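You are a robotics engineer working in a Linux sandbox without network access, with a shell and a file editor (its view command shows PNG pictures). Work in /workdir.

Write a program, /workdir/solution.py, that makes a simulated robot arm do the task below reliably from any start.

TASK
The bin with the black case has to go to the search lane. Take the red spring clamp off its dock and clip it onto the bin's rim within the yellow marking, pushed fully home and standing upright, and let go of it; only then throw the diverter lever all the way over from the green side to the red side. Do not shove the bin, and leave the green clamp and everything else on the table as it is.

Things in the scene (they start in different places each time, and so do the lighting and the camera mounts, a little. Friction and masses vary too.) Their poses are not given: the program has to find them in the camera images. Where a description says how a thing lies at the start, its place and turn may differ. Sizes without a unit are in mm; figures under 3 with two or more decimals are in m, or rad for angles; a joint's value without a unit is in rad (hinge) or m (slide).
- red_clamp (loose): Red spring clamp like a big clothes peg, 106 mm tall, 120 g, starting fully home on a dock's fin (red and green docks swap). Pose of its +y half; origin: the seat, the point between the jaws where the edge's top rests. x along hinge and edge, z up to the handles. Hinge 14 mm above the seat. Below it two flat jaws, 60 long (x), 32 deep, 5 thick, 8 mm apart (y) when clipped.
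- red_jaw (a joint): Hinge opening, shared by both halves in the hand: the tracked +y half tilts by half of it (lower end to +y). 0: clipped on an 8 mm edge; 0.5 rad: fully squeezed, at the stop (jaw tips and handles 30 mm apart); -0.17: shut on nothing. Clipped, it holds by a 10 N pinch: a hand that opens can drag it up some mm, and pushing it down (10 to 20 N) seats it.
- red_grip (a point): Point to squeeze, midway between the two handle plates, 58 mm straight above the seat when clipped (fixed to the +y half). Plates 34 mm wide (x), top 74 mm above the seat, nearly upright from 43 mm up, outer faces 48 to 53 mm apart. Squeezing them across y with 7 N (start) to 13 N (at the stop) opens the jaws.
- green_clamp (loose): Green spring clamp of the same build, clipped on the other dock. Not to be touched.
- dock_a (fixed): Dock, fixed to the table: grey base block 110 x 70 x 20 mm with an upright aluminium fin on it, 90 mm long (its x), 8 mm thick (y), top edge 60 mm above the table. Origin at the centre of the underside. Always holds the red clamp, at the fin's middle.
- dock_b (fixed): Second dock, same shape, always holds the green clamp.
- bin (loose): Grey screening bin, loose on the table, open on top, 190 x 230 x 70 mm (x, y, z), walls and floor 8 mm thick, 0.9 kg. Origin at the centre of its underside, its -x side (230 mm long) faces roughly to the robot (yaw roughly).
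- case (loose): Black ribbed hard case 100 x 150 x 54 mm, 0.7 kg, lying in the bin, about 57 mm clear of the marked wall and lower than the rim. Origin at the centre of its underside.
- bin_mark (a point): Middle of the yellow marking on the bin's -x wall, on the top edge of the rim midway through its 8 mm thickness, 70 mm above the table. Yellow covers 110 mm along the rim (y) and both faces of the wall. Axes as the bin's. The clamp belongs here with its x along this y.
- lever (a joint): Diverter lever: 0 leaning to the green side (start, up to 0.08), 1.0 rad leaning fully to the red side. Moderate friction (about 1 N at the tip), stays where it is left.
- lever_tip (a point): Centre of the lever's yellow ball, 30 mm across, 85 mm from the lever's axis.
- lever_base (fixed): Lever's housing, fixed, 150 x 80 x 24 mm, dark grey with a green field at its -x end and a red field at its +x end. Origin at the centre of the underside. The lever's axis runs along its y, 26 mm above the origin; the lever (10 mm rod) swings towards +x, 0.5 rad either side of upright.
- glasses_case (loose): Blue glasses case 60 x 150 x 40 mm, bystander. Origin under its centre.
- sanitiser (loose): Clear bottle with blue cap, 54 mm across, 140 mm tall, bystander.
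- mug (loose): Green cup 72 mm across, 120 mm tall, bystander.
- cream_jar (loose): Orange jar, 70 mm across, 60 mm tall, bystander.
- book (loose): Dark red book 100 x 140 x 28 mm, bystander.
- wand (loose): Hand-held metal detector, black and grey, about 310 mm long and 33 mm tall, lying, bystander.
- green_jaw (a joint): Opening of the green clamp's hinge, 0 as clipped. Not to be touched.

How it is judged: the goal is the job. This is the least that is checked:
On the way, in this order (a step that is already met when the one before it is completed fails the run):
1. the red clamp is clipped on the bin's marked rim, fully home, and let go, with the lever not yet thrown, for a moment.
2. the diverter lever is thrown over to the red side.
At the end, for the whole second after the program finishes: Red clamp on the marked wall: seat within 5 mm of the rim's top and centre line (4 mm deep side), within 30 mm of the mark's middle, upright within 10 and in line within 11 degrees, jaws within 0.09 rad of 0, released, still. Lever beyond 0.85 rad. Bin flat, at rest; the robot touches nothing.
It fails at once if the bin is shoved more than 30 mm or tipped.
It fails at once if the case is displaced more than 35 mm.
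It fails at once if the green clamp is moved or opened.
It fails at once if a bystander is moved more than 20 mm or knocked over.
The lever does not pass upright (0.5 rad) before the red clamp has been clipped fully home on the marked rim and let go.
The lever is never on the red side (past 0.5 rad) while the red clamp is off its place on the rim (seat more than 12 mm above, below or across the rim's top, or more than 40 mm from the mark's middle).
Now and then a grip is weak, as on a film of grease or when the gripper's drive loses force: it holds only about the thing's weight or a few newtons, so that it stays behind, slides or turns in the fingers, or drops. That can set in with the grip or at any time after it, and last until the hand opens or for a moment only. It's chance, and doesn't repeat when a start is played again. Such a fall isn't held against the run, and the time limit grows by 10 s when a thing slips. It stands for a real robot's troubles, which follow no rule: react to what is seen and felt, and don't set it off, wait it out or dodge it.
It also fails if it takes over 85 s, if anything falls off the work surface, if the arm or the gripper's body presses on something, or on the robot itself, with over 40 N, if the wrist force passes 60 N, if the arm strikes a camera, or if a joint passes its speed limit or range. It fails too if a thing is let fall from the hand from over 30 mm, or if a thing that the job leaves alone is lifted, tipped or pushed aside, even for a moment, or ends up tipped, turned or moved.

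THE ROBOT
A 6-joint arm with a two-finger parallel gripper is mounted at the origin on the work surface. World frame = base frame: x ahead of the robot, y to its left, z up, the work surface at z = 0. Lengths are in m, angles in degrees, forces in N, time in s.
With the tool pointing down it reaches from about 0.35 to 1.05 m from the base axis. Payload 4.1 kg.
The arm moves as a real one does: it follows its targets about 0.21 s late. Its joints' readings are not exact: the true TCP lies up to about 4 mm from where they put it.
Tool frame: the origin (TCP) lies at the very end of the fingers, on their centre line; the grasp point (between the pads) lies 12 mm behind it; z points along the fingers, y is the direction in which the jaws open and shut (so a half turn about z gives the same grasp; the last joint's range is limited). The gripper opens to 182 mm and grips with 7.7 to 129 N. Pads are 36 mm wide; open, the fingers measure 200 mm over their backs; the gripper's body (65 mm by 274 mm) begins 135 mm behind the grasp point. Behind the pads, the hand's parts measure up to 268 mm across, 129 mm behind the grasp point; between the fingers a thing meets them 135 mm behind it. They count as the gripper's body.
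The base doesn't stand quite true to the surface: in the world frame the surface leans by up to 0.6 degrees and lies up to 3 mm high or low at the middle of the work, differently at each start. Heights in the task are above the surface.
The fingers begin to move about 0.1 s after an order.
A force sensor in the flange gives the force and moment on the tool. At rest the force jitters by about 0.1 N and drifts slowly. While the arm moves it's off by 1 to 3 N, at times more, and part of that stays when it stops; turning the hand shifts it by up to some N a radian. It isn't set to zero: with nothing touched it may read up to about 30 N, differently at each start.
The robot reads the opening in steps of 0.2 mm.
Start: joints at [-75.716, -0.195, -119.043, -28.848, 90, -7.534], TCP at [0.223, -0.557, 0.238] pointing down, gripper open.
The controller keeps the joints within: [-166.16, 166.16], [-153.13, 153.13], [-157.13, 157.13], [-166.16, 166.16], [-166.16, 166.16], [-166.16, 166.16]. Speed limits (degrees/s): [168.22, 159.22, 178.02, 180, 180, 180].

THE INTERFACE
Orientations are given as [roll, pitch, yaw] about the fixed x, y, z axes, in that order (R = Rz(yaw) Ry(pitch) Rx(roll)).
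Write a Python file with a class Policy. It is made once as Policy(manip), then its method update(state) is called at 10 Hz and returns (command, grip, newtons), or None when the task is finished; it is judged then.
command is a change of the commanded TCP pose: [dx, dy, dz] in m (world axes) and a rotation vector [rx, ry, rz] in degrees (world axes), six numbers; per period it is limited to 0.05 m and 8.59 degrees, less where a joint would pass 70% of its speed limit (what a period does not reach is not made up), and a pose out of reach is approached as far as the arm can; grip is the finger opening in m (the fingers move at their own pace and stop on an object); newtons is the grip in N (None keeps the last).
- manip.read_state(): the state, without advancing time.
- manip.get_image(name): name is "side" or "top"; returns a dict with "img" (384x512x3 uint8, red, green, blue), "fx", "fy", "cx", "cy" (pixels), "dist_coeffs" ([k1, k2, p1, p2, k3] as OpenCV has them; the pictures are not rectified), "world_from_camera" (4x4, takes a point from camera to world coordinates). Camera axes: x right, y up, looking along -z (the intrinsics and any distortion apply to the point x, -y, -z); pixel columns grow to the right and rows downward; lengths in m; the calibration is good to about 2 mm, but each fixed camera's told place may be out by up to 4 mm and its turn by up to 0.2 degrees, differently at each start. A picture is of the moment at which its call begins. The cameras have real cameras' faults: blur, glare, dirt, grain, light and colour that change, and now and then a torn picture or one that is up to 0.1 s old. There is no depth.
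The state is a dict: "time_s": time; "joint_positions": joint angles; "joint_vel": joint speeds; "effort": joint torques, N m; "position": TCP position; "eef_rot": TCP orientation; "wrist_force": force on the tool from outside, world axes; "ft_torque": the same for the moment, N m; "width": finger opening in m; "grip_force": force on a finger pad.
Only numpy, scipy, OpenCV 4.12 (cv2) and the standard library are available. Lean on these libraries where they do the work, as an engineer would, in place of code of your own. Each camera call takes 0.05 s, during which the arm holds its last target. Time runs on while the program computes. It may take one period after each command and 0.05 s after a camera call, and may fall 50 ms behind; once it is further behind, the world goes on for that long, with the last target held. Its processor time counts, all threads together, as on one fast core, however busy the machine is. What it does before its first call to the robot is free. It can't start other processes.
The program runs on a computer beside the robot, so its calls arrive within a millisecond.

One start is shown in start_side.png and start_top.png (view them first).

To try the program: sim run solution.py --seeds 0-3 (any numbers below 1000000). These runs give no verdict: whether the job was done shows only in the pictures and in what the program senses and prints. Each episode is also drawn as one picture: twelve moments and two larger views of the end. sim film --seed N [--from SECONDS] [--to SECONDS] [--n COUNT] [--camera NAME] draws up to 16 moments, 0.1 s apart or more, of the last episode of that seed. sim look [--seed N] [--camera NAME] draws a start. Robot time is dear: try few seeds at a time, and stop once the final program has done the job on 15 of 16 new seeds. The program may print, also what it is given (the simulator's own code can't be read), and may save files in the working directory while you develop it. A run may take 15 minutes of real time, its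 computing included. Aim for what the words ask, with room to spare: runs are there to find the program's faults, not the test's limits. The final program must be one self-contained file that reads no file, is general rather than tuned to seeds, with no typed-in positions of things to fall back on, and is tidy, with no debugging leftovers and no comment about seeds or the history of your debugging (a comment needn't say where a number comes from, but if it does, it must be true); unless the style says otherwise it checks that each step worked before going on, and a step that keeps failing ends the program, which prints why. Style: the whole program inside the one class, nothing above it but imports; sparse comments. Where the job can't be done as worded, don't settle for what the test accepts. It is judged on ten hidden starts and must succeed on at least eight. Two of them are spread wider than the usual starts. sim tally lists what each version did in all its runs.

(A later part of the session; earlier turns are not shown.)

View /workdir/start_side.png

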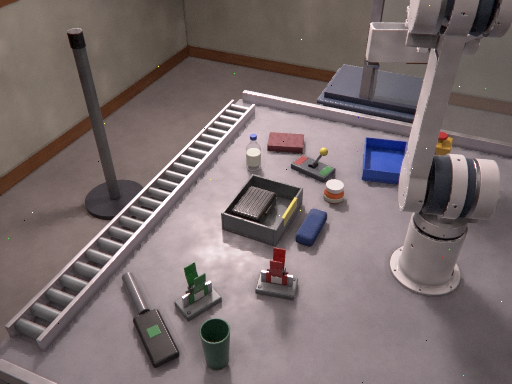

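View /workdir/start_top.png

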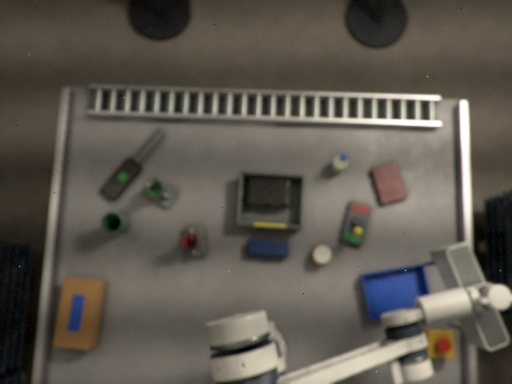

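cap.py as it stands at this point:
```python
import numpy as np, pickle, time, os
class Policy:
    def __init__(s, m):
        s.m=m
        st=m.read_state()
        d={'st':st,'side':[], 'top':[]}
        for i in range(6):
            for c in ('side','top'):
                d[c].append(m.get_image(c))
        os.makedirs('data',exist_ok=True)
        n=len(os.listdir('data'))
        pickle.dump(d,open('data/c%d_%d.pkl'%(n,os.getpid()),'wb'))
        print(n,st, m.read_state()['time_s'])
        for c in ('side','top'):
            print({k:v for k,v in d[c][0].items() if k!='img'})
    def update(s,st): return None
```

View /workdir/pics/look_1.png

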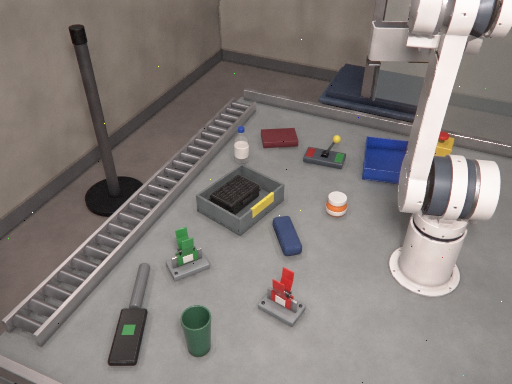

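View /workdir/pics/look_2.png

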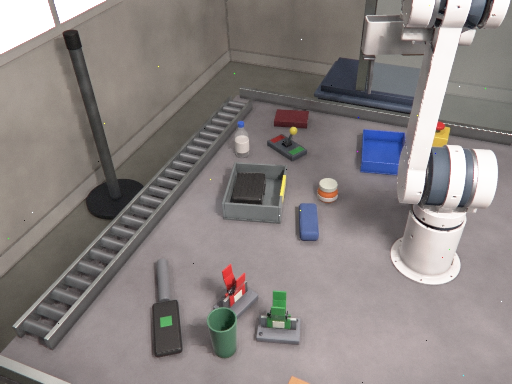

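```bash
cd /workdir; sed -i '/print({k/d;/^        for c in (.side.,.top.):$/d' cap.py; sed -i "s/print(n,st.*/print('FILE','c%d_%d.pkl'%(n,os.getpid()))/" cap.py; mkdir -p d; mv data/c0* d/0.pkl; mv data/c1* d/1.pkl; sim run cap.py --seeds 2-19 > log.txt; awk '/^seed/{s=$2; sub(":","",s)} /FILE/{print "mv data/"$2" d/"s".pkl"}' log.txt | sh; ls d data
cat > mont.py <<'E'
import pickle,cv2,numpy as np
for cam in ('side','top'):
  ims=[]
  for s in range(20):
    d=pickle.load(open(f'd/{s}.pkl','rb'))
    im=d[cam][0]['img'][...,::-1]
    im=im[90:384,90:400] if cam=='side' else im[70:330,60:440]
    im=im.copy();cv2.putText(im,str(s),(5,15),0,.5,(0,255,255));ims.append(im)
  n=5 if cam=='side' else 4
  cv2.imwrite(f'm_{cam}.png',np.vstack([np.hstack(ims[i:i+n]) for i in range(0,20,n)]))
E
python3 mont.py
```

View /workdir/m_side.png

View /workdir/m_top.png

```text
d:
0.pkl
1.pkl
10.pkl
11.pkl
12.pkl
13.pkl
14.pkl
15.pkl
16.pkl
17.pkl
18.pkl
19.pkl
2.pkl
3.pkl
4.pkl
5.pkl
6.pkl
7.pkl
8.pkl
9.pkl

data:
```

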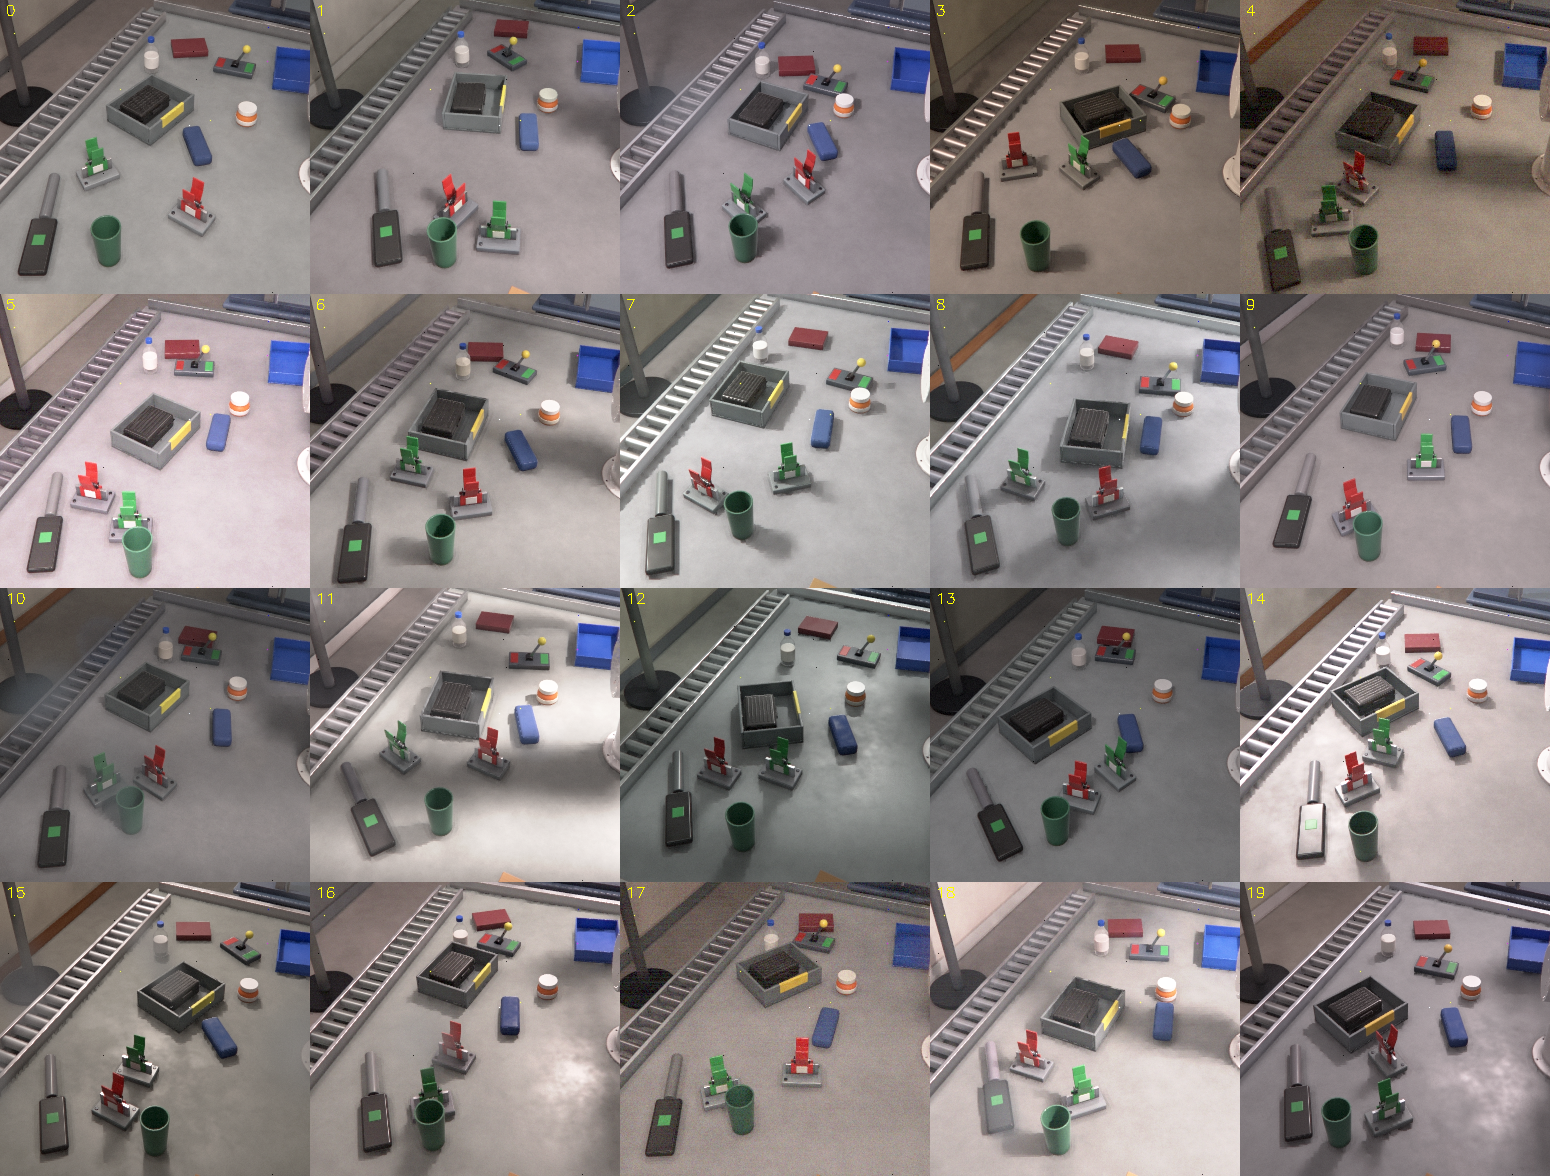

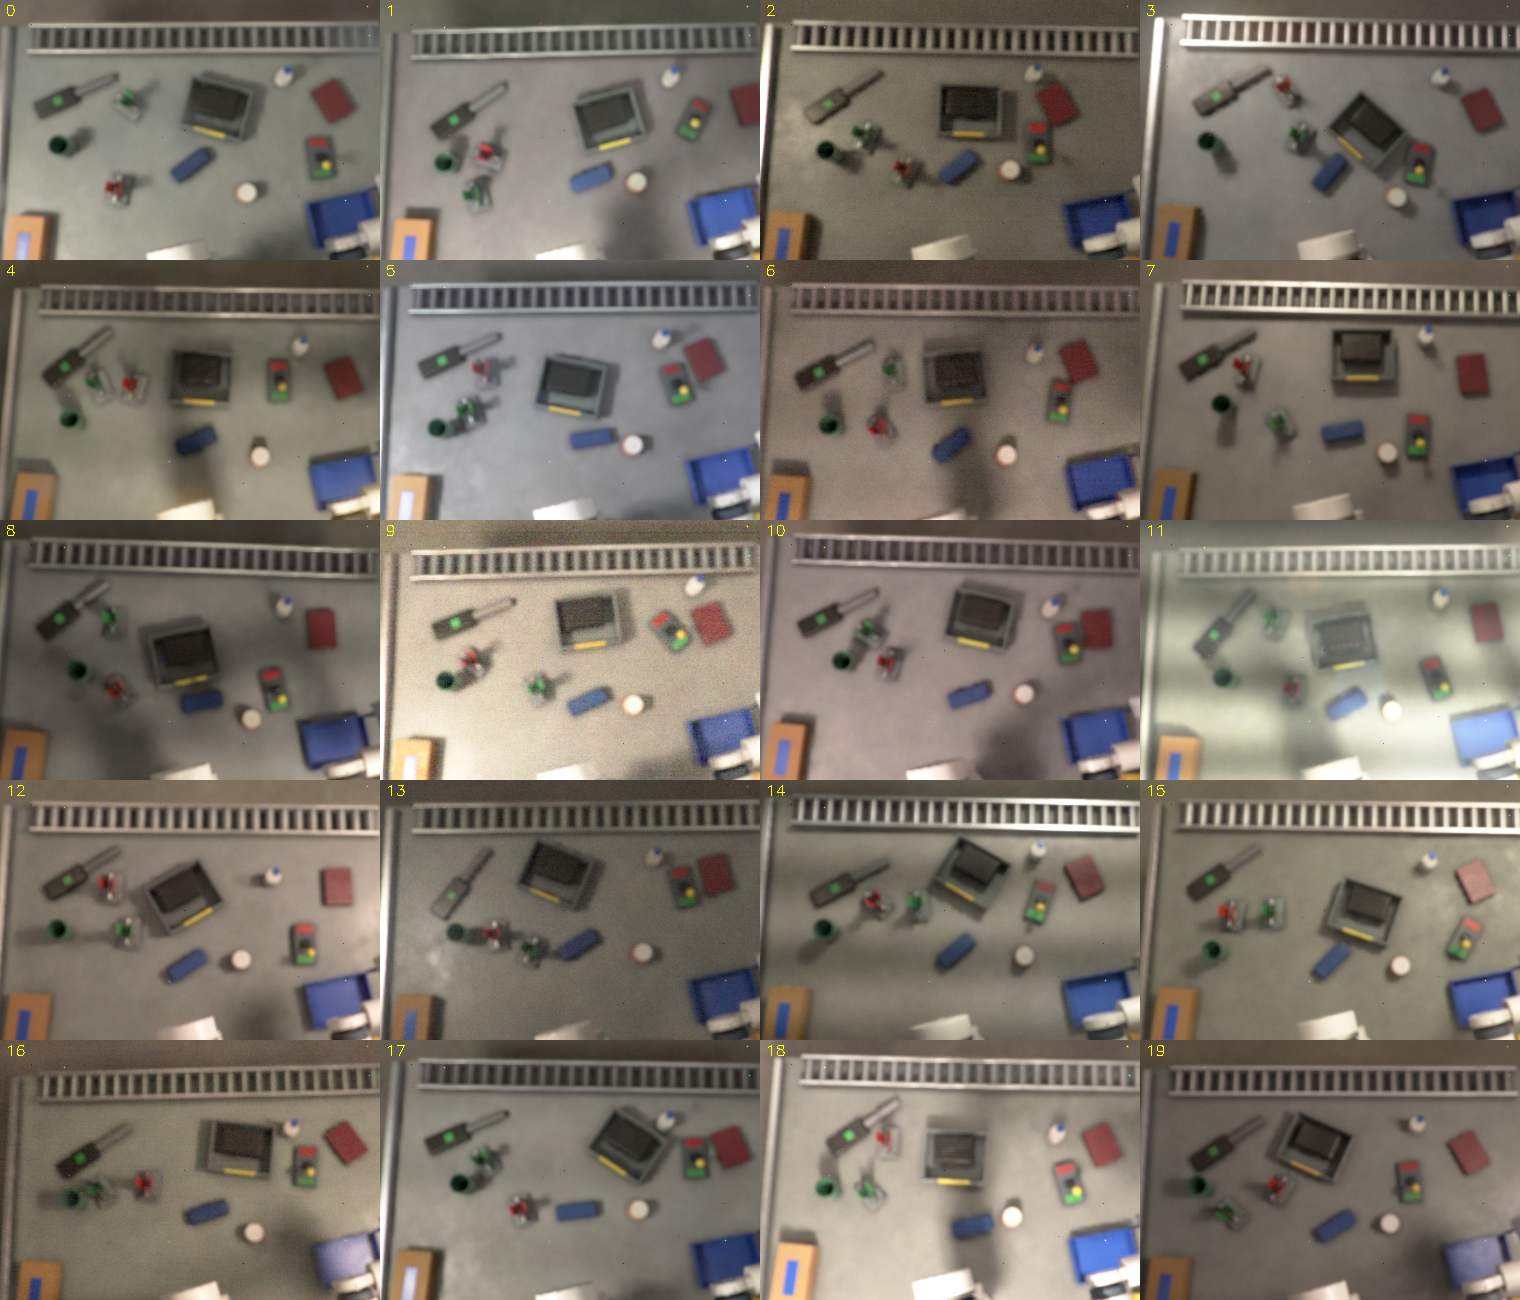

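```bash
cd /workdir; cat > z.py <<'E'
import pickle,cv2,numpy as np
def load(s,cam):
    d=pickle.load(open(f'd/{s}.pkl','rb'))
    return np.median([x['img'] for x in d[cam]],0).astype(np.uint8)
pos={0:(195,205),1:(145,198),2:(185,175),3:(85,155),5:(92,192),6:(160,200),7:(85,188),12:(98,175),14:(115,190),16:(145,165),17:(182,180),19:(148,168)}
ims=[]
for s,(x,y) in pos.items():
    im=load(s,'side')[...,::-1]
    x+=90;y+=90
    ims.append(cv2.resize(im[y-36:y+36,x-32:x+32],None,fx=6,fy=6,interpolation=cv2.INTER_CUBIC))
cv2.imwrite('z.png',np.vstack([np.hstack(ims[i:i+4]) for i in range(0,12,4)]))
cv2.imwrite('z2.png',np.vstack([cv2.resize(load(s,'side')[120:250,180:380,::-1],None,fx=5,fy=5,interpolation=cv2.INTER_CUBIC) for s in (0,12)]))
E
python3 z.py
```

View /workdir/z.png

View /workdir/z2.png

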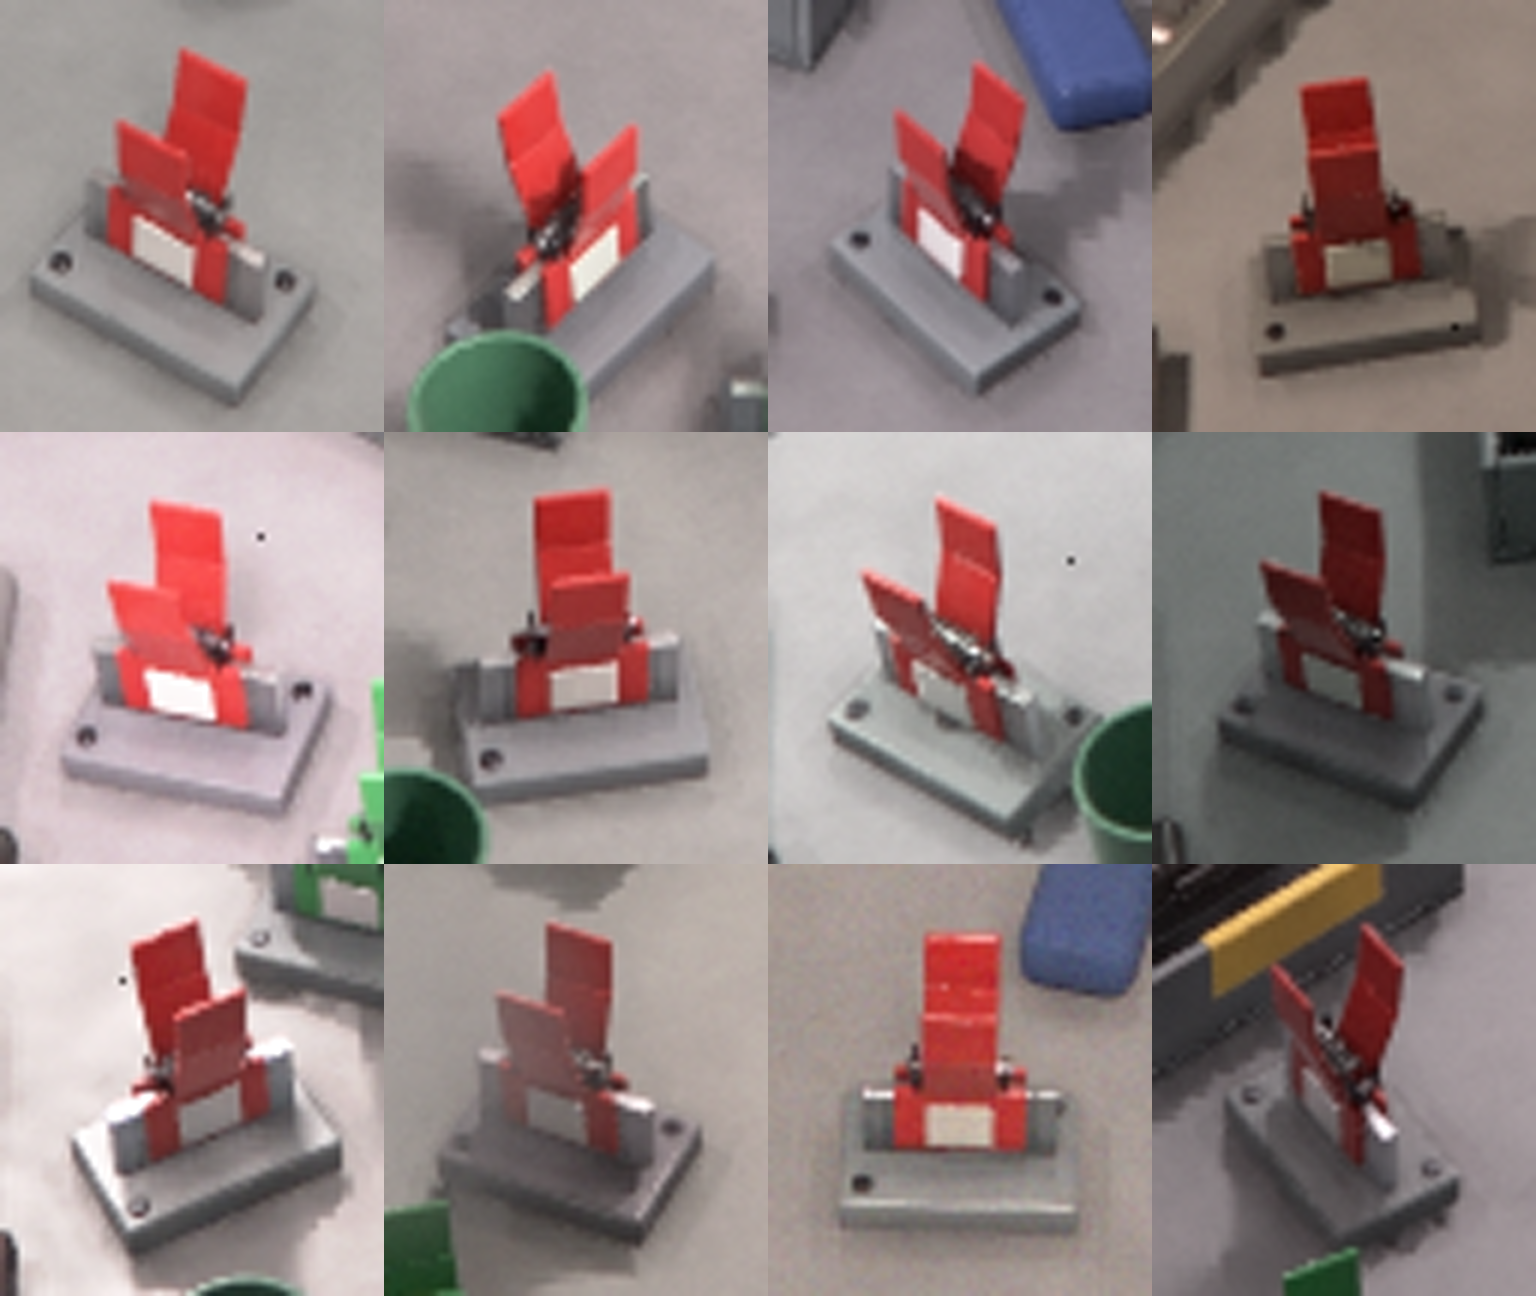

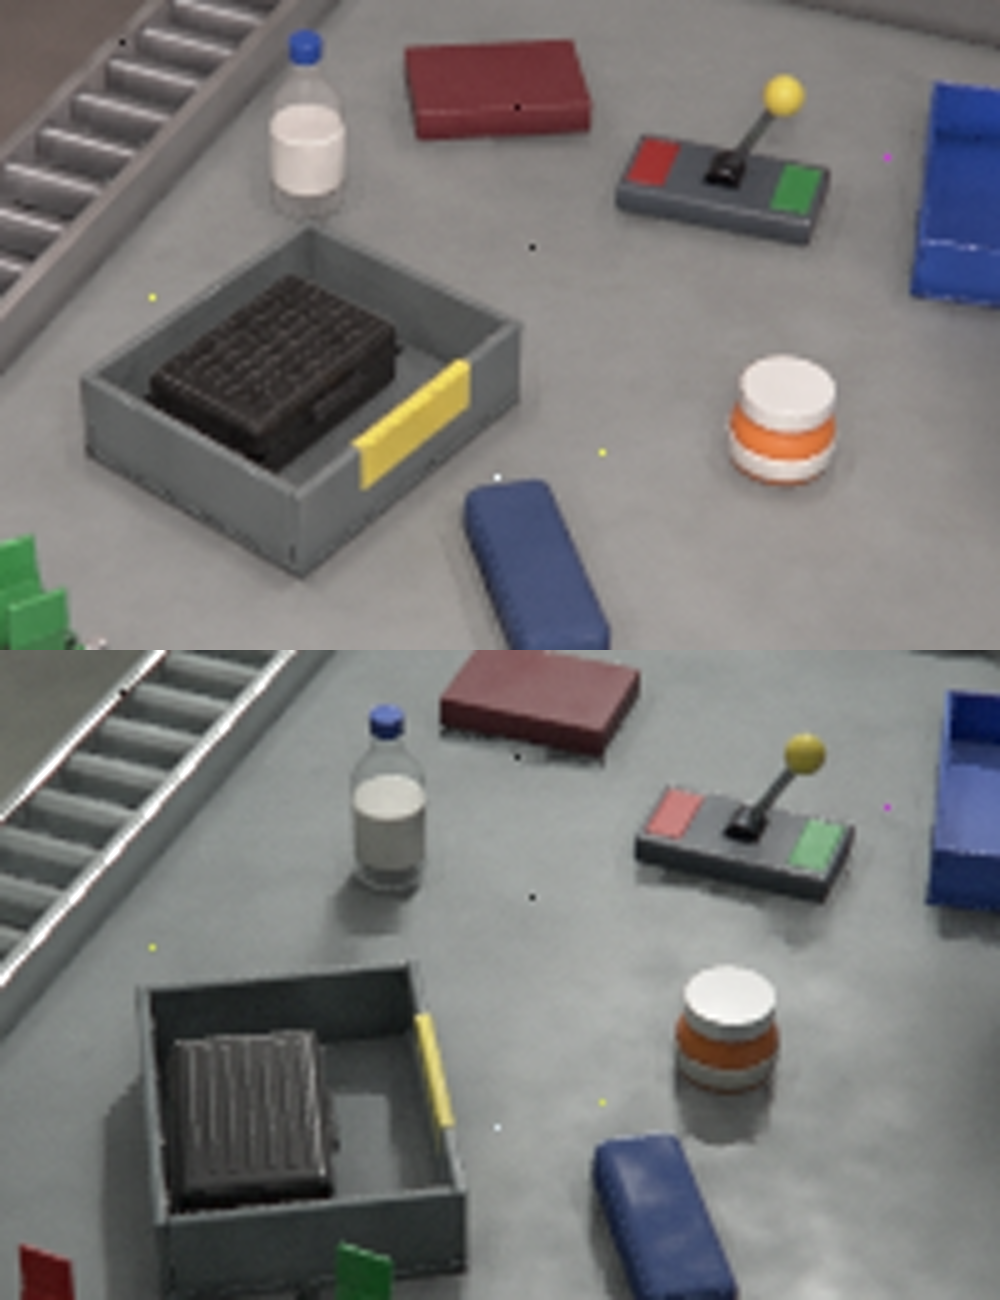

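```bash
cd /workdir; cat > vis.py <<'E'
import itertools

import cv2
import numpy as np
from scipy.optimize import least_squares
from scipy.spatial.transform import Rotation


class Policy:
    RED, GREEN, YELLOW = 0, 1, 2
    BLUR = {"side": 0.7, "top": 1.7}
    FINE = 4
    SH=dict(y0=.008,z0=.006,t=.004,lw=.016,lh=.011,jt=.002,md=.035,fx=.056,fw=.014,fl=.03,sw=.026,sr=.007)

    # ---- cameras ----

    def look(self, names=("side", "top"), count=3):
        views = {}
        for name in names:
            shots = [self.manip.get_image(name) for _ in range(count)]
            rgb = np.median([s["img"] for s in shots], axis=0).astype(np.float32)
            table = np.median(rgb[120:300:3, 130:380:3].reshape(-1, 3), axis=0)
            r, g, b = cv2.split(rgb * (table.mean() / table))
            light = (r + g + b) / 3 + 0.25 * table.mean()
            maps = np.dstack([r - g - np.maximum(g - b, 0.5 * (b - g)), g - np.maximum(r, b),
                              g - b - 0.6 * np.abs(r - g)]) / light[..., None]
            s = shots[0]
            pose = np.asarray(s["world_from_camera"])
            views[name] = dict(
                name=name, rgb=rgb, maps=np.tanh(np.maximum(maps - 0.03, 0) / 0.4), eye=pose[:3, 3],
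                axes=pose[:3, :3] * [1, -1, -1], dist=np.asarray(s["dist_coeffs"], float),
                K=np.array([[s["fx"], 0, s["cx"]], [0, s["fy"], s["cy"]], [0, 0, 1]]))
        return views

    @staticmethod
    def project(view, points):
        local = (np.reshape(points, (-1, 3)) - view["eye"]) @ view["axes"]
        return cv2.projectPoints(local, np.zeros(3), np.zeros(3), view["K"], view["dist"])[0][:, 0]

    @staticmethod
    def ray(view, pixel):
        xy = cv2.undistortPoints(np.reshape(pixel, (1, 1, 2)).astype(float), view["K"], view["dist"])
        d = view["axes"] @ np.append(xy.ravel(), 1)
        return d / np.linalg.norm(d)

    def locate(self, views, pixels, height, trust=1.3):
        """The point nearest to the pixels' rays and to the expected height."""
        rows, rhs = [[[0, 0, trust]]], [[trust * height]]
        for name, pixel in pixels.items():
            d = self.ray(views[name], pixel)
            across = np.eye(3) - np.outer(d, d)
            rows.append(across)
            rhs.append(across @ views[name]["eye"])
        return np.linalg.lstsq(np.vstack(rows), np.concatenate(rhs), rcond=None)[0]

    def blobs(self, views, colour, height, slack=0.03):
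        """Places in reach, near the given height, at which every view shows the colour."""
        centres = {}
        for name, view in views.items():
            mask = cv2.GaussianBlur(view["maps"][..., colour], (0, 0), 1.0) > 0.25
            _, _, stats, middle = cv2.connectedComponentsWithStats(mask.astype(np.uint8))
            centres[name] = [m for m, s in zip(middle[1:], stats[1:]) if 8 <= s[4] <= 1500]
        places = []
        for pair in itertools.product(*centres.values()):
            pixels = dict(zip(centres, pair))
            p = self.locate(views, pixels, height)
            miss = max(np.linalg.norm(np.cross(p - views[n]["eye"], self.ray(views[n], px)))
                       for n, px in pixels.items())
            if miss < slack and p[0] > 0.15 and 0.25 < np.hypot(p[0], p[1]) < 1.1:
                places.append(np.array([p[0], p[1], height]))
        return places

    # ---- models: lists of (convex part's corners, colour or None) ----

    @staticmethod
    def box(centre, half, roll=0.0):
        corners = np.array(list(itertools.product((-1, 1), repeat=3))) * half
        return Rotation.from_rotvec([roll, 0, 0]).apply(corners) + centre

    def clamp_model(self, jaw=0.0):
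        S=self.SH
        def plate(y0, z0, y1, z1):
            return self.box([0, (y0 + y1) / 2, (z0 + z1) / 2], [0.017, S['t']/2, np.hypot(y1 - y0, z1 - z0) / 2],
                            -np.arctan2(y1 - y0, z1 - z0))
        hinge = np.array([0, 0, 0.014])
        half = [(self.box([0, 0.0065, -0.016+S['jt']/2], [0.030, 0.0025, 0.016+S['jt']/2]), self.RED),
                (self.box([0, 0.0093, -0.016], [S['lw'], 0.0003, S['lh']]), None),
                (plate(S['y0'], S['z0'], 0.024-S['t']/2, 0.043), self.RED), (plate(0.024-S['t']/2, 0.043, 0.0265-S['t']/2, 0.074), self.RED)]
        tilt = Rotation.from_rotvec([jaw / 2, 0, 0])
        half = [(tilt.apply(c - hinge) + hinge, colour) for c, colour in half]
        return half + [(c * [-1, -1, 1], colour) for c, colour in half] + [
            (self.box(hinge, [S['sw'], S['sr'], S['sr']]), None)]

    def mark_model(self):
        S=self.SH
        return [(self.box([0, 0, -S['md']/2], [0.055, 0.0045, S['md']/2+.0005]), self.YELLOW)]

    def lever_model(self, angle):
        """Origin at the ball's centre."""
        S=self.SH
        axis = -0.085 * np.array([np.sin(angle - 0.5), 0, np.cos(angle - 0.5)])
        grid = np.array([p for p in itertools.product((-1, -0.4, 0.4, 1), repeat=3) if 1 in np.abs(p)])
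        ball = 0.0155 * grid / np.linalg.norm(grid, axis=1, keepdims=True)
        return [(ball, self.YELLOW),
                (self.box(axis + [-S['fx'], 0, -0.002], [S['fw'], S['fl'], 0.0003]), self.GREEN),
                (self.box(axis + [S['fx'], 0, -0.002], [S['fw'], S['fl'], 0.0003]), self.RED)]

    # ---- model fitting ----

    def window(self, view, model, place, margin=5):
        """Pixel bounds that hold the model however it is turned about the vertical."""
        points = np.vstack([c for c, _ in model])
        swept = np.vstack([self.turn(a).apply(points) for a in np.arange(0, 6.28, 0.5)])
        px = self.project(view, swept + place)
        low = np.clip(px.min(0) - margin, 0, [500, 372]).astype(int)
        return low, np.clip(px.max(0) + margin, low + 8, [512, 384]).astype(int)

    @staticmethod
    def turn(yaw):
        return Rotation.from_rotvec([0, 0, yaw])

    def draw(self, view, model, place, rotation, shift, window, colours):
        low, high = window
        points = rotation.apply(np.vstack([c for c, _ in model])) + place
        cuts = np.cumsum([len(c) for c, _ in model])[:-1]
        px = (self.project(view, points) + shift - low + 0.5) * self.FINE - 0.5
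        outlines = np.split(np.round(px * 16).astype(np.int32), cuts)
        depth = [np.linalg.norm(c.mean(0) - view["eye"]) for c in np.split(points, cuts)]
        w, h = high - low
        canvas = np.zeros((h * self.FINE, w * self.FINE, len(colours)), np.uint8)
        for i in np.argsort(depth)[::-1]:
            cv2.fillConvexPoly(canvas, cv2.convexHull(outlines[i]), [255 * (model[i][1] == c) for c in colours],
                               shift=4)
        small = cv2.resize(canvas, (w, h), interpolation=cv2.INTER_AREA).astype(np.float32) / 255
        return cv2.GaussianBlur(small, (0, 0), self.BLUR[view["name"]]).reshape(h, w, -1)

    def fit(self, views, model, place, yaws, refine=True):
        """Match the model near a place. Returns its score (0..1), position and yaw."""
        colours = sorted({c for _, c in model if c is not None})
        windows = {n: self.window(v, model, place) for n, v in views.items()}
        seen = {n: np.ascontiguousarray(views[n]["maps"][lo[1]:hi[1], lo[0]:hi[0]][..., colours], np.float32)
                for n, (lo, hi) in windows.items()}

        def search(yaw):
            score, start = 0, [yaw]
            for n, view in views.items():
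                drawn = self.draw(view, model, place, self.turn(yaw), 0, windows[n], colours)
                padded = cv2.copyMakeBorder(seen[n], 8, 8, 8, 8, cv2.BORDER_CONSTANT)
                _, best, _, at = cv2.minMaxLoc(cv2.matchTemplate(padded, drawn, cv2.TM_CCORR))
                score += best / (np.linalg.norm(drawn) * np.linalg.norm(seen[n]) + 1e-6) / len(views)
                start += [at[0] - 8, at[1] - 8]
            return score, start

        def residual(p):
            out = []
            for (n, view), shift in zip(views.items(), p[1:].reshape(-1, 2)):
                drawn = self.draw(view, model, place, self.turn(p[0]), shift, windows[n], colours)
                gain = (drawn * seen[n]).sum((0, 1)) / ((drawn * drawn).sum((0, 1)) + 1e-6)
                out.append((gain * drawn - seen[n]).ravel())
            return np.concatenate(out).astype(float)

        score, p = max((search(yaw) for yaw in yaws), key=lambda s: s[0])
        p = np.array(p, float)
        if refine:
            steps = np.diag([0.04] + [0.4] * (len(p) - 1))
            result = least_squares(residual, p, x_scale=steps.diagonal(), max_nfev=8, ftol=1e-3, jac=lambda q: np.column_stack(
                [(residual(q + s) - residual(q - s)) / (2 * s.sum()) for s in steps]))
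            p = result.x
            self.cost=result.cost
            score = np.sqrt(max(0, 1 - 2 * result.cost / (sum((s * s).sum() for s in seen.values()) + 1e-6)))
        pixels = {n: self.project(views[n], place)[0] + s for n, s in zip(views, p[1:].reshape(-1, 2))}
        return dict(score=score, place=self.locate(views, pixels, place[2]), yaw=p[0], pixels=pixels)

    def find(self, views, model, places, yaws):
        if not places:
            return None
        rough = [(self.fit(views, model, p, yaws, refine=False), p[2]) for p in places]
        best, height = max(rough, key=lambda r: r[0]["score"])
        self.rough=sorted([round(r[0]['score'],2) for r in rough])[::-1]
        return self.fit(views, model, np.append(best["place"][:2], height), best["yaw"] + np.arange(-0.3, 0.31, 0.1))

    def survey(self, views):
        half = np.radians(np.arange(-90, 90, 15))
        c = self.find(views, self.clamp_model(), [p - [0, 0, 0.03] for p in self.blobs(views, self.RED, 0.09)], half); r=[self.rough]
        m = self.find(views, self.mark_model(), [p + [0, 0, 0.012] for p in self.blobs(views, self.YELLOW, 0.058)], half); r+=[self.rough]
        l = self.find(views, self.lever_model(0.04), self.blobs(views, self.YELLOW, 0.102), np.radians(np.arange(-180, 180, 20))); r+=[self.rough]
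        return c,m,l,r
E
cat > tv.py <<'E'
import pickle,sys,time,numpy as np,cv2,importlib
cv2.setNumThreads(1)
from vis import Policy
class M:
    def __init__(s,n): s.d=pickle.load(open(f'd/{n}.pkl','rb')); s.i=0
    def get_image(s,c): s.i+=1; return s.d[c][s.i%6]
if __name__=='__main__':
  rows=[]
  for n in range(20):
    P=Policy();P.manip=M(n);t=time.time();V=P.look();c,m,l,r=P.survey(V);t=time.time()-t
    print(n,'%.1fs'%t,r)
    row=[]
    for f,mod in ((c,P.clamp_model()),(m,P.mark_model()),(l,P.lever_model(.04))):
        z={id(c):.06,id(m):.07,id(l):.102}[id(f)]
        d=P.locate(V,{'side':f['pixels']['side']},z)-P.locate(V,{'top':f['pixels']['top']},z)
        ys=[np.degrees(P.fit({k:V[k]},mod,f['place'],[f['yaw']])['yaw']) for k in V]
        print('    %.2f'%f['score'],(f['place']*1000).round(1),'%.1f'%np.degrees(f['yaw']),np.round(ys,1),'side-top',(d[:2]*1000).round(1))
        for k,v in V.items():
            u=P.project(v,f['place'])[0].astype(int)
            lo=u-[28,30];hi=u+[28,30]
            sh=f['pixels'][k]-P.project(v,f['place'])[0]
            dr=P.draw(v,mod,f['place'],P.turn(f['yaw']),sh,(lo,hi),[0,1,2])
            a=v['maps'][lo[1]:hi[1],lo[0]:hi[0]]
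            row.append(cv2.resize((np.hstack([a,dr])[...,[2,1,0]]*255).astype(np.uint8),None,fx=2.4,fy=2.4))
    rows.append(np.hstack(row))
  cv2.imwrite('z.png',np.vstack(rows[:10]));cv2.imwrite('z2.png',np.vstack(rows[10:]))
E
OMP_NUM_THREADS=1 OPENBLAS_NUM_THREADS=1 python3 tv.py
```

View /workdir/z2.png

```text
0 1.8s [[np.float32(0.96)], [np.float32(0.97), np.float32(0.61)], [np.float32(0.93), np.float32(0.3)]]
    0.96 [329.2 302.4  60.6] -14.0 [-13.8 -11. ] side-top [-4.8 -4.1]
    0.98 [526.  -20.6  69.7] 76.2 [76.5 74.3] side-top [-9.9  0.3]
    0.97 [ 400.4 -415.7  101.3] 5.1 [5.5 4.9] side-top [-6.   4.3]
1 1.1s [[np.float32(0.96), np.float32(0.75), np.float32(0.62)], [np.float32(0.95), np.float32(0.61)], [np.float32(0.79), np.float32(0.28)]]
    0.96 [452.2 360.1  61.9] 73.6 [74.  74.7] side-top [  2.5 -10.3]
    0.95 [483.8 -98.2  72.6] -75.0 [-75.1 -75.8] side-top [  5.  -15.6]
    0.85 [ 541.7 -375.9  103.3] -28.4 [-28.2 -28.5] side-top [ 4.7 -8.8]
2 1.6s [[np.float32(0.95), np.float32(0.76)], [np.float32(0.94), np.float32(0.62), np.float32(0.6)], [np.float32(0.73), np.float32(0.32), np.float32(0.31)]]
    0.96 [393.5 210.7  60.1] -27.9 [-27.8 -26.4] side-top [ 1.1 -0.2]
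    0.94 [522.7 -15.7  70.7] -89.9 [-89.6 -91.1] side-top [-0.2 -4.4]
    0.74 [ 464.5 -267.9  101.2] 0.2 [0.3 0.2] side-top [0.3 5.5]
3 2.3s [[np.float32(0.95), np.float32(0.64)], [np.float32(0.96), np.float32(0.63), np.float32(0.63), np.float32(0.6), np.float32(0.6), np.float32(0.59)], [np.float32(0.83), np.float32(0.39), np.float32(0.38), np.float32(0.37), np.float32(0.21)]]
    0.97 [666.  248.3  60.3] 35.6 [35.9 35.6] side-top [-0.3 -1.8]
    0.98 [451.2   5.9  70. ] 49.5 [49.5 48.6] side-top [-4.2 -0.8]
    0.92 [ 369.8 -235.6  101.9] -10.6 [-11.  -10.4] side-top [0.1 0.5]
4 2.2s [[np.float32(0.95), np.float32(0.71)], [np.float32(0.92), np.float32(0.58), np.float32(0.58), np.float32(0.58), np.float32(0.56)], [np.float32(0.88), np.float32(0.38), np.float32(0.34), np.float32(0.24)]]
    0.95 [550.5 279.3  60.8] -13.2 [-12.7 -11.4] side-top [-2.9 -5.3]
    0.90 [498.   38.5  72.1] -91.0 [-90.8 -92.2] side-top [ -3.6 -13.1]
    0.87 [ 549.1 -250.5  102. ] 0.0 [0. 0.] side-top [0. 0.]
5 1.3s [[np.float32(0.95), np.float32(0.76)], [np.float32(0.96), np.float32(0.59)], [np.float32(0.55), np.float32(0.28)]]
    0.95 [605.7 363.7  60. ] 8.1 [ 8.1 12.6] side-top [-1.6 -0.4]
    0.98 [453.9  73.   70. ] 79.1 [79.5 77.4] side-top [-2.3 -0.6]
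    0.55 [ 516.5 -341.1  100.9] 15.3 [15.9 15.4] side-top [2.2 8. ]
6 1.4s [[np.float32(0.96), np.float32(0.65)], [np.float32(0.89), np.float32(0.6), np.float32(0.6)], [np.float32(0.72), np.float32(0.3)]]
    0.97 [404.  296.4  60.4] 32.9 [33.2 38.2] side-top [ 1.3 -1.9]
    0.96 [502.3  23.7  71.8] -83.1 [-82.6 -84.6] side-top [  1.7 -10.6]
    0.76 [ 470.7 -342.8  102.6] -8.1 [-7.9 -8.5] side-top [ 2.3 -3.9]
7 1.8s [[np.float32(0.94), np.float32(0.7)], [np.float32(0.94), np.float32(0.66), np.float32(0.61), np.float32(0.6)], [np.float32(0.93), np.float32(0.46), np.float32(0.29)]]
    0.95 [608.5 385.9  61. ] -13.5 [-13.1  -9.3] side-top [ 1.6 -5.6]
    0.95 [581.2 -39.   70.6] -87.4 [-87.  -88.2] side-top [-1.8 -4.2]
    0.96 [ 348.3 -237.4  101.5] -3.0 [-3.  -3.2] side-top [-0.5  3.5]
8 1.6s [[np.float32(0.96), np.float32(0.73)], [np.float32(0.92), np.float32(0.64), np.float32(0.61)], [np.float32(0.91), np.float32(0.39), np.float32(0.29)]]
    0.96 [381.5 291.7  60.6] 41.7 [42.3 39.2] side-top [-2.3 -3.9]
    0.94 [423.8  33.9  72.1] -75.9 [-75.6 -76.5] side-top [  0.7 -13. ]
    0.96 [ 362.8 -278.   102.8] 15.1 [15.6 14.8] side-top [-0.  -5.3]
9 1.6s [[np.float32(0.94)], [np.float32(0.89), np.float32(0.57)], [np.float32(0.58), np.float32(0.24)]]
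    0.96 [515.1 416.8  57.8] 53.7 [53.  58.6] side-top [-7.6 10.9]
    0.97 [561.7 -13.1  69.3] -82.5 [-81.7 -83.8] side-top [-6.1  3.7]
    0.59 [ 583.9 -332.3   99.5] 38.6 [39.3 37.8] side-top [-5.2 16.7]
10 1.5s [[np.float32(0.95), np.float32(0.78)], [np.float32(0.95), np.float32(0.6)], [np.float32(0.52), np.float32(0.28)]]
    0.95 [457.8 271.4  59.6] -14.9 [-14.9 -11.4] side-top [-2.3  1.7]
    0.98 [541.7 -31.5  69.5] 79.9 [80.3 78.9] side-top [-6.5  1.8]
    0.56 [ 519.6 -383.3  100.8] 11.1 [11.4 10.9] side-top [-1.7  8.5]
11 1.4s [[np.float32(0.94), np.float32(0.93), np.float32(0.67)], [np.float32(0.9), np.float32(0.57)], [np.float32(0.93), np.float32(0.41)]]
    0.95 [396.  206.   59.7] -7.6 [-7.7 -5.8] side-top [7.6 2.9]
    0.95 [481.4   9.7  72. ] -79.3 [-79.3 -80.9] side-top [  9.8 -10.9]
    0.96 [ 399.7 -322.1  101.8] 17.5 [17.5 17.7] side-top [9.1 2.6]
12 1.9s [[np.float32(0.95), np.float32(0.66), np.float32(0.65)], [np.float32(0.94), np.float32(0.61)], [np.float32(0.95), np.float32(0.42), np.float32(0.22)]]
    0.94 [619.6 342.9  60.6] -2.2 [-2.6 -0.1] side-top [ 1.8 -3.1]
    0.97 [511.2  24.5  73. ] -59.1 [-59.1 -59.1] side-top [  8.2 -17.2]
    0.97 [ 381.4 -360.5  103.6] 0.2 [0.1 0.3] side-top [  6.9 -10.2]
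13 1.7s [[np.float32(0.94), np.float32(0.79)], [np.float32(0.93), np.float32(0.58)], [np.float32(0.51), np.float32(0.38)]]
    0.97 [448.1 330.3  61.3] 7.9 [ 7.7 12.9] side-top [-10.4  -9.9]
    0.99 [586.1 152.1  70.7] 68.0 [68.3 66.5] side-top [-13.1  -6.7]
    0.54 [ 583.4 -360.1  102.3] 13.2 [13.5 13. ] side-top [-9.9 -3.9]
14 1.3s [[np.float32(0.94), np.float32(0.75), np.float32(0.74), np.float32(0.64)], [np.float32(0.97), np.float32(0.6)], [np.float32(0.85), np.float32(0.37)]]
    0.95 [540.7 323.6  60.9] 51.2 [51.9 46.7] side-top [ 4.6 -4.1]
    0.97 [580.1  20.5  71.4] 61.5 [61.9 60.7] side-top [ 3.1 -7.9]
    0.86 [ 525.3 -260.8  103.1] -18.3 [-18.7 -18.3] side-top [ 5.4 -6.9]
15 1.6s [[np.float32(0.94)], [np.float32(0.97), np.float32(0.6)], [np.float32(0.89), np.float32(0.28)]]
    0.95 [500.4 433.3  60.7] -6.9 [-6.8 -2.5] side-top [-2.1 -4.4]
    0.98 [430.6 -22.   70.2] 72.3 [72.8 71.4] side-top [-3.5 -1.9]
    0.98 [ 394.5 -391.9  101. ] -29.0 [-29.1 -28.6] side-top [-4.4  6.5]
16 1.2s [[np.float32(0.93), np.float32(0.78), np.float32(0.77), np.float32(0.64)], [np.float32(0.92), np.float32(0.59)], [np.float32(0.64), np.float32(0.29)]]
    0.94 [499.4 226.5  60.7] -4.8 [-5.5 -3.5] side-top [ 6.5 -2.9]
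    0.98 [ 536.  -108.6   71.7] -95.9 [-95.1 -97.4] side-top [ 7.2 -9.8]
    0.68 [ 524.1 -351.3  102.9] -5.5 [-5.6 -5.4] side-top [ 9.3 -5.3]
17 1.3s [[np.float32(0.95), np.float32(0.77)], [np.float32(0.97), np.float32(0.6)], [np.float32(0.57), np.float32(0.27)]]
    0.98 [382.8 248.3  62. ] 21.0 [20.1 26.4] side-top [  6.7 -10.4]
    0.98 [543.3 -73.3  72.1] 57.4 [57.7 57. ] side-top [  5.5 -12.3]
    0.61 [ 547.  -372.4  104. ] 1.8 [1.6 2.2] side-top [  9.3 -12.8]
18 1.9s [[np.float32(0.96), np.float32(0.78), np.float32(0.75)], [np.float32(0.96), np.float32(0.65), np.float32(0.6), np.float32(0.59)], [np.float32(0.74), np.float32(0.41), np.float32(0.38), np.float32(0.3)]]
    0.95 [615.7 309.8  60. ] 0.0 [0. 0.] side-top [-0. -0.]
    0.97 [469.6  62.9  70.6] -90.7 [-89.9 -93.3] side-top [-2.1 -4.1]
    0.76 [ 441.4 -365.4  101.5] 16.2 [16.4 16. ] side-top [-0.2  3.8]
19 1.2s [[np.float32(0.94), np.float32(0.65)], [np.float32(0.94), np.float32(0.58)], [np.float32(0.87), np.float32(0.42)]]
    0.95 [481.5 233.4  60.8] -34.9 [-35.2 -30.6] side-top [-0.3 -5. ]
    0.99 [552.  140.3  70.7] 66.6 [66.9 65.9] side-top [-3.2 -4.6]
    0.96 [ 474.4 -245.6  101.8] 6.2 [6.  6.1] side-top [-2.1  1.2]
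```

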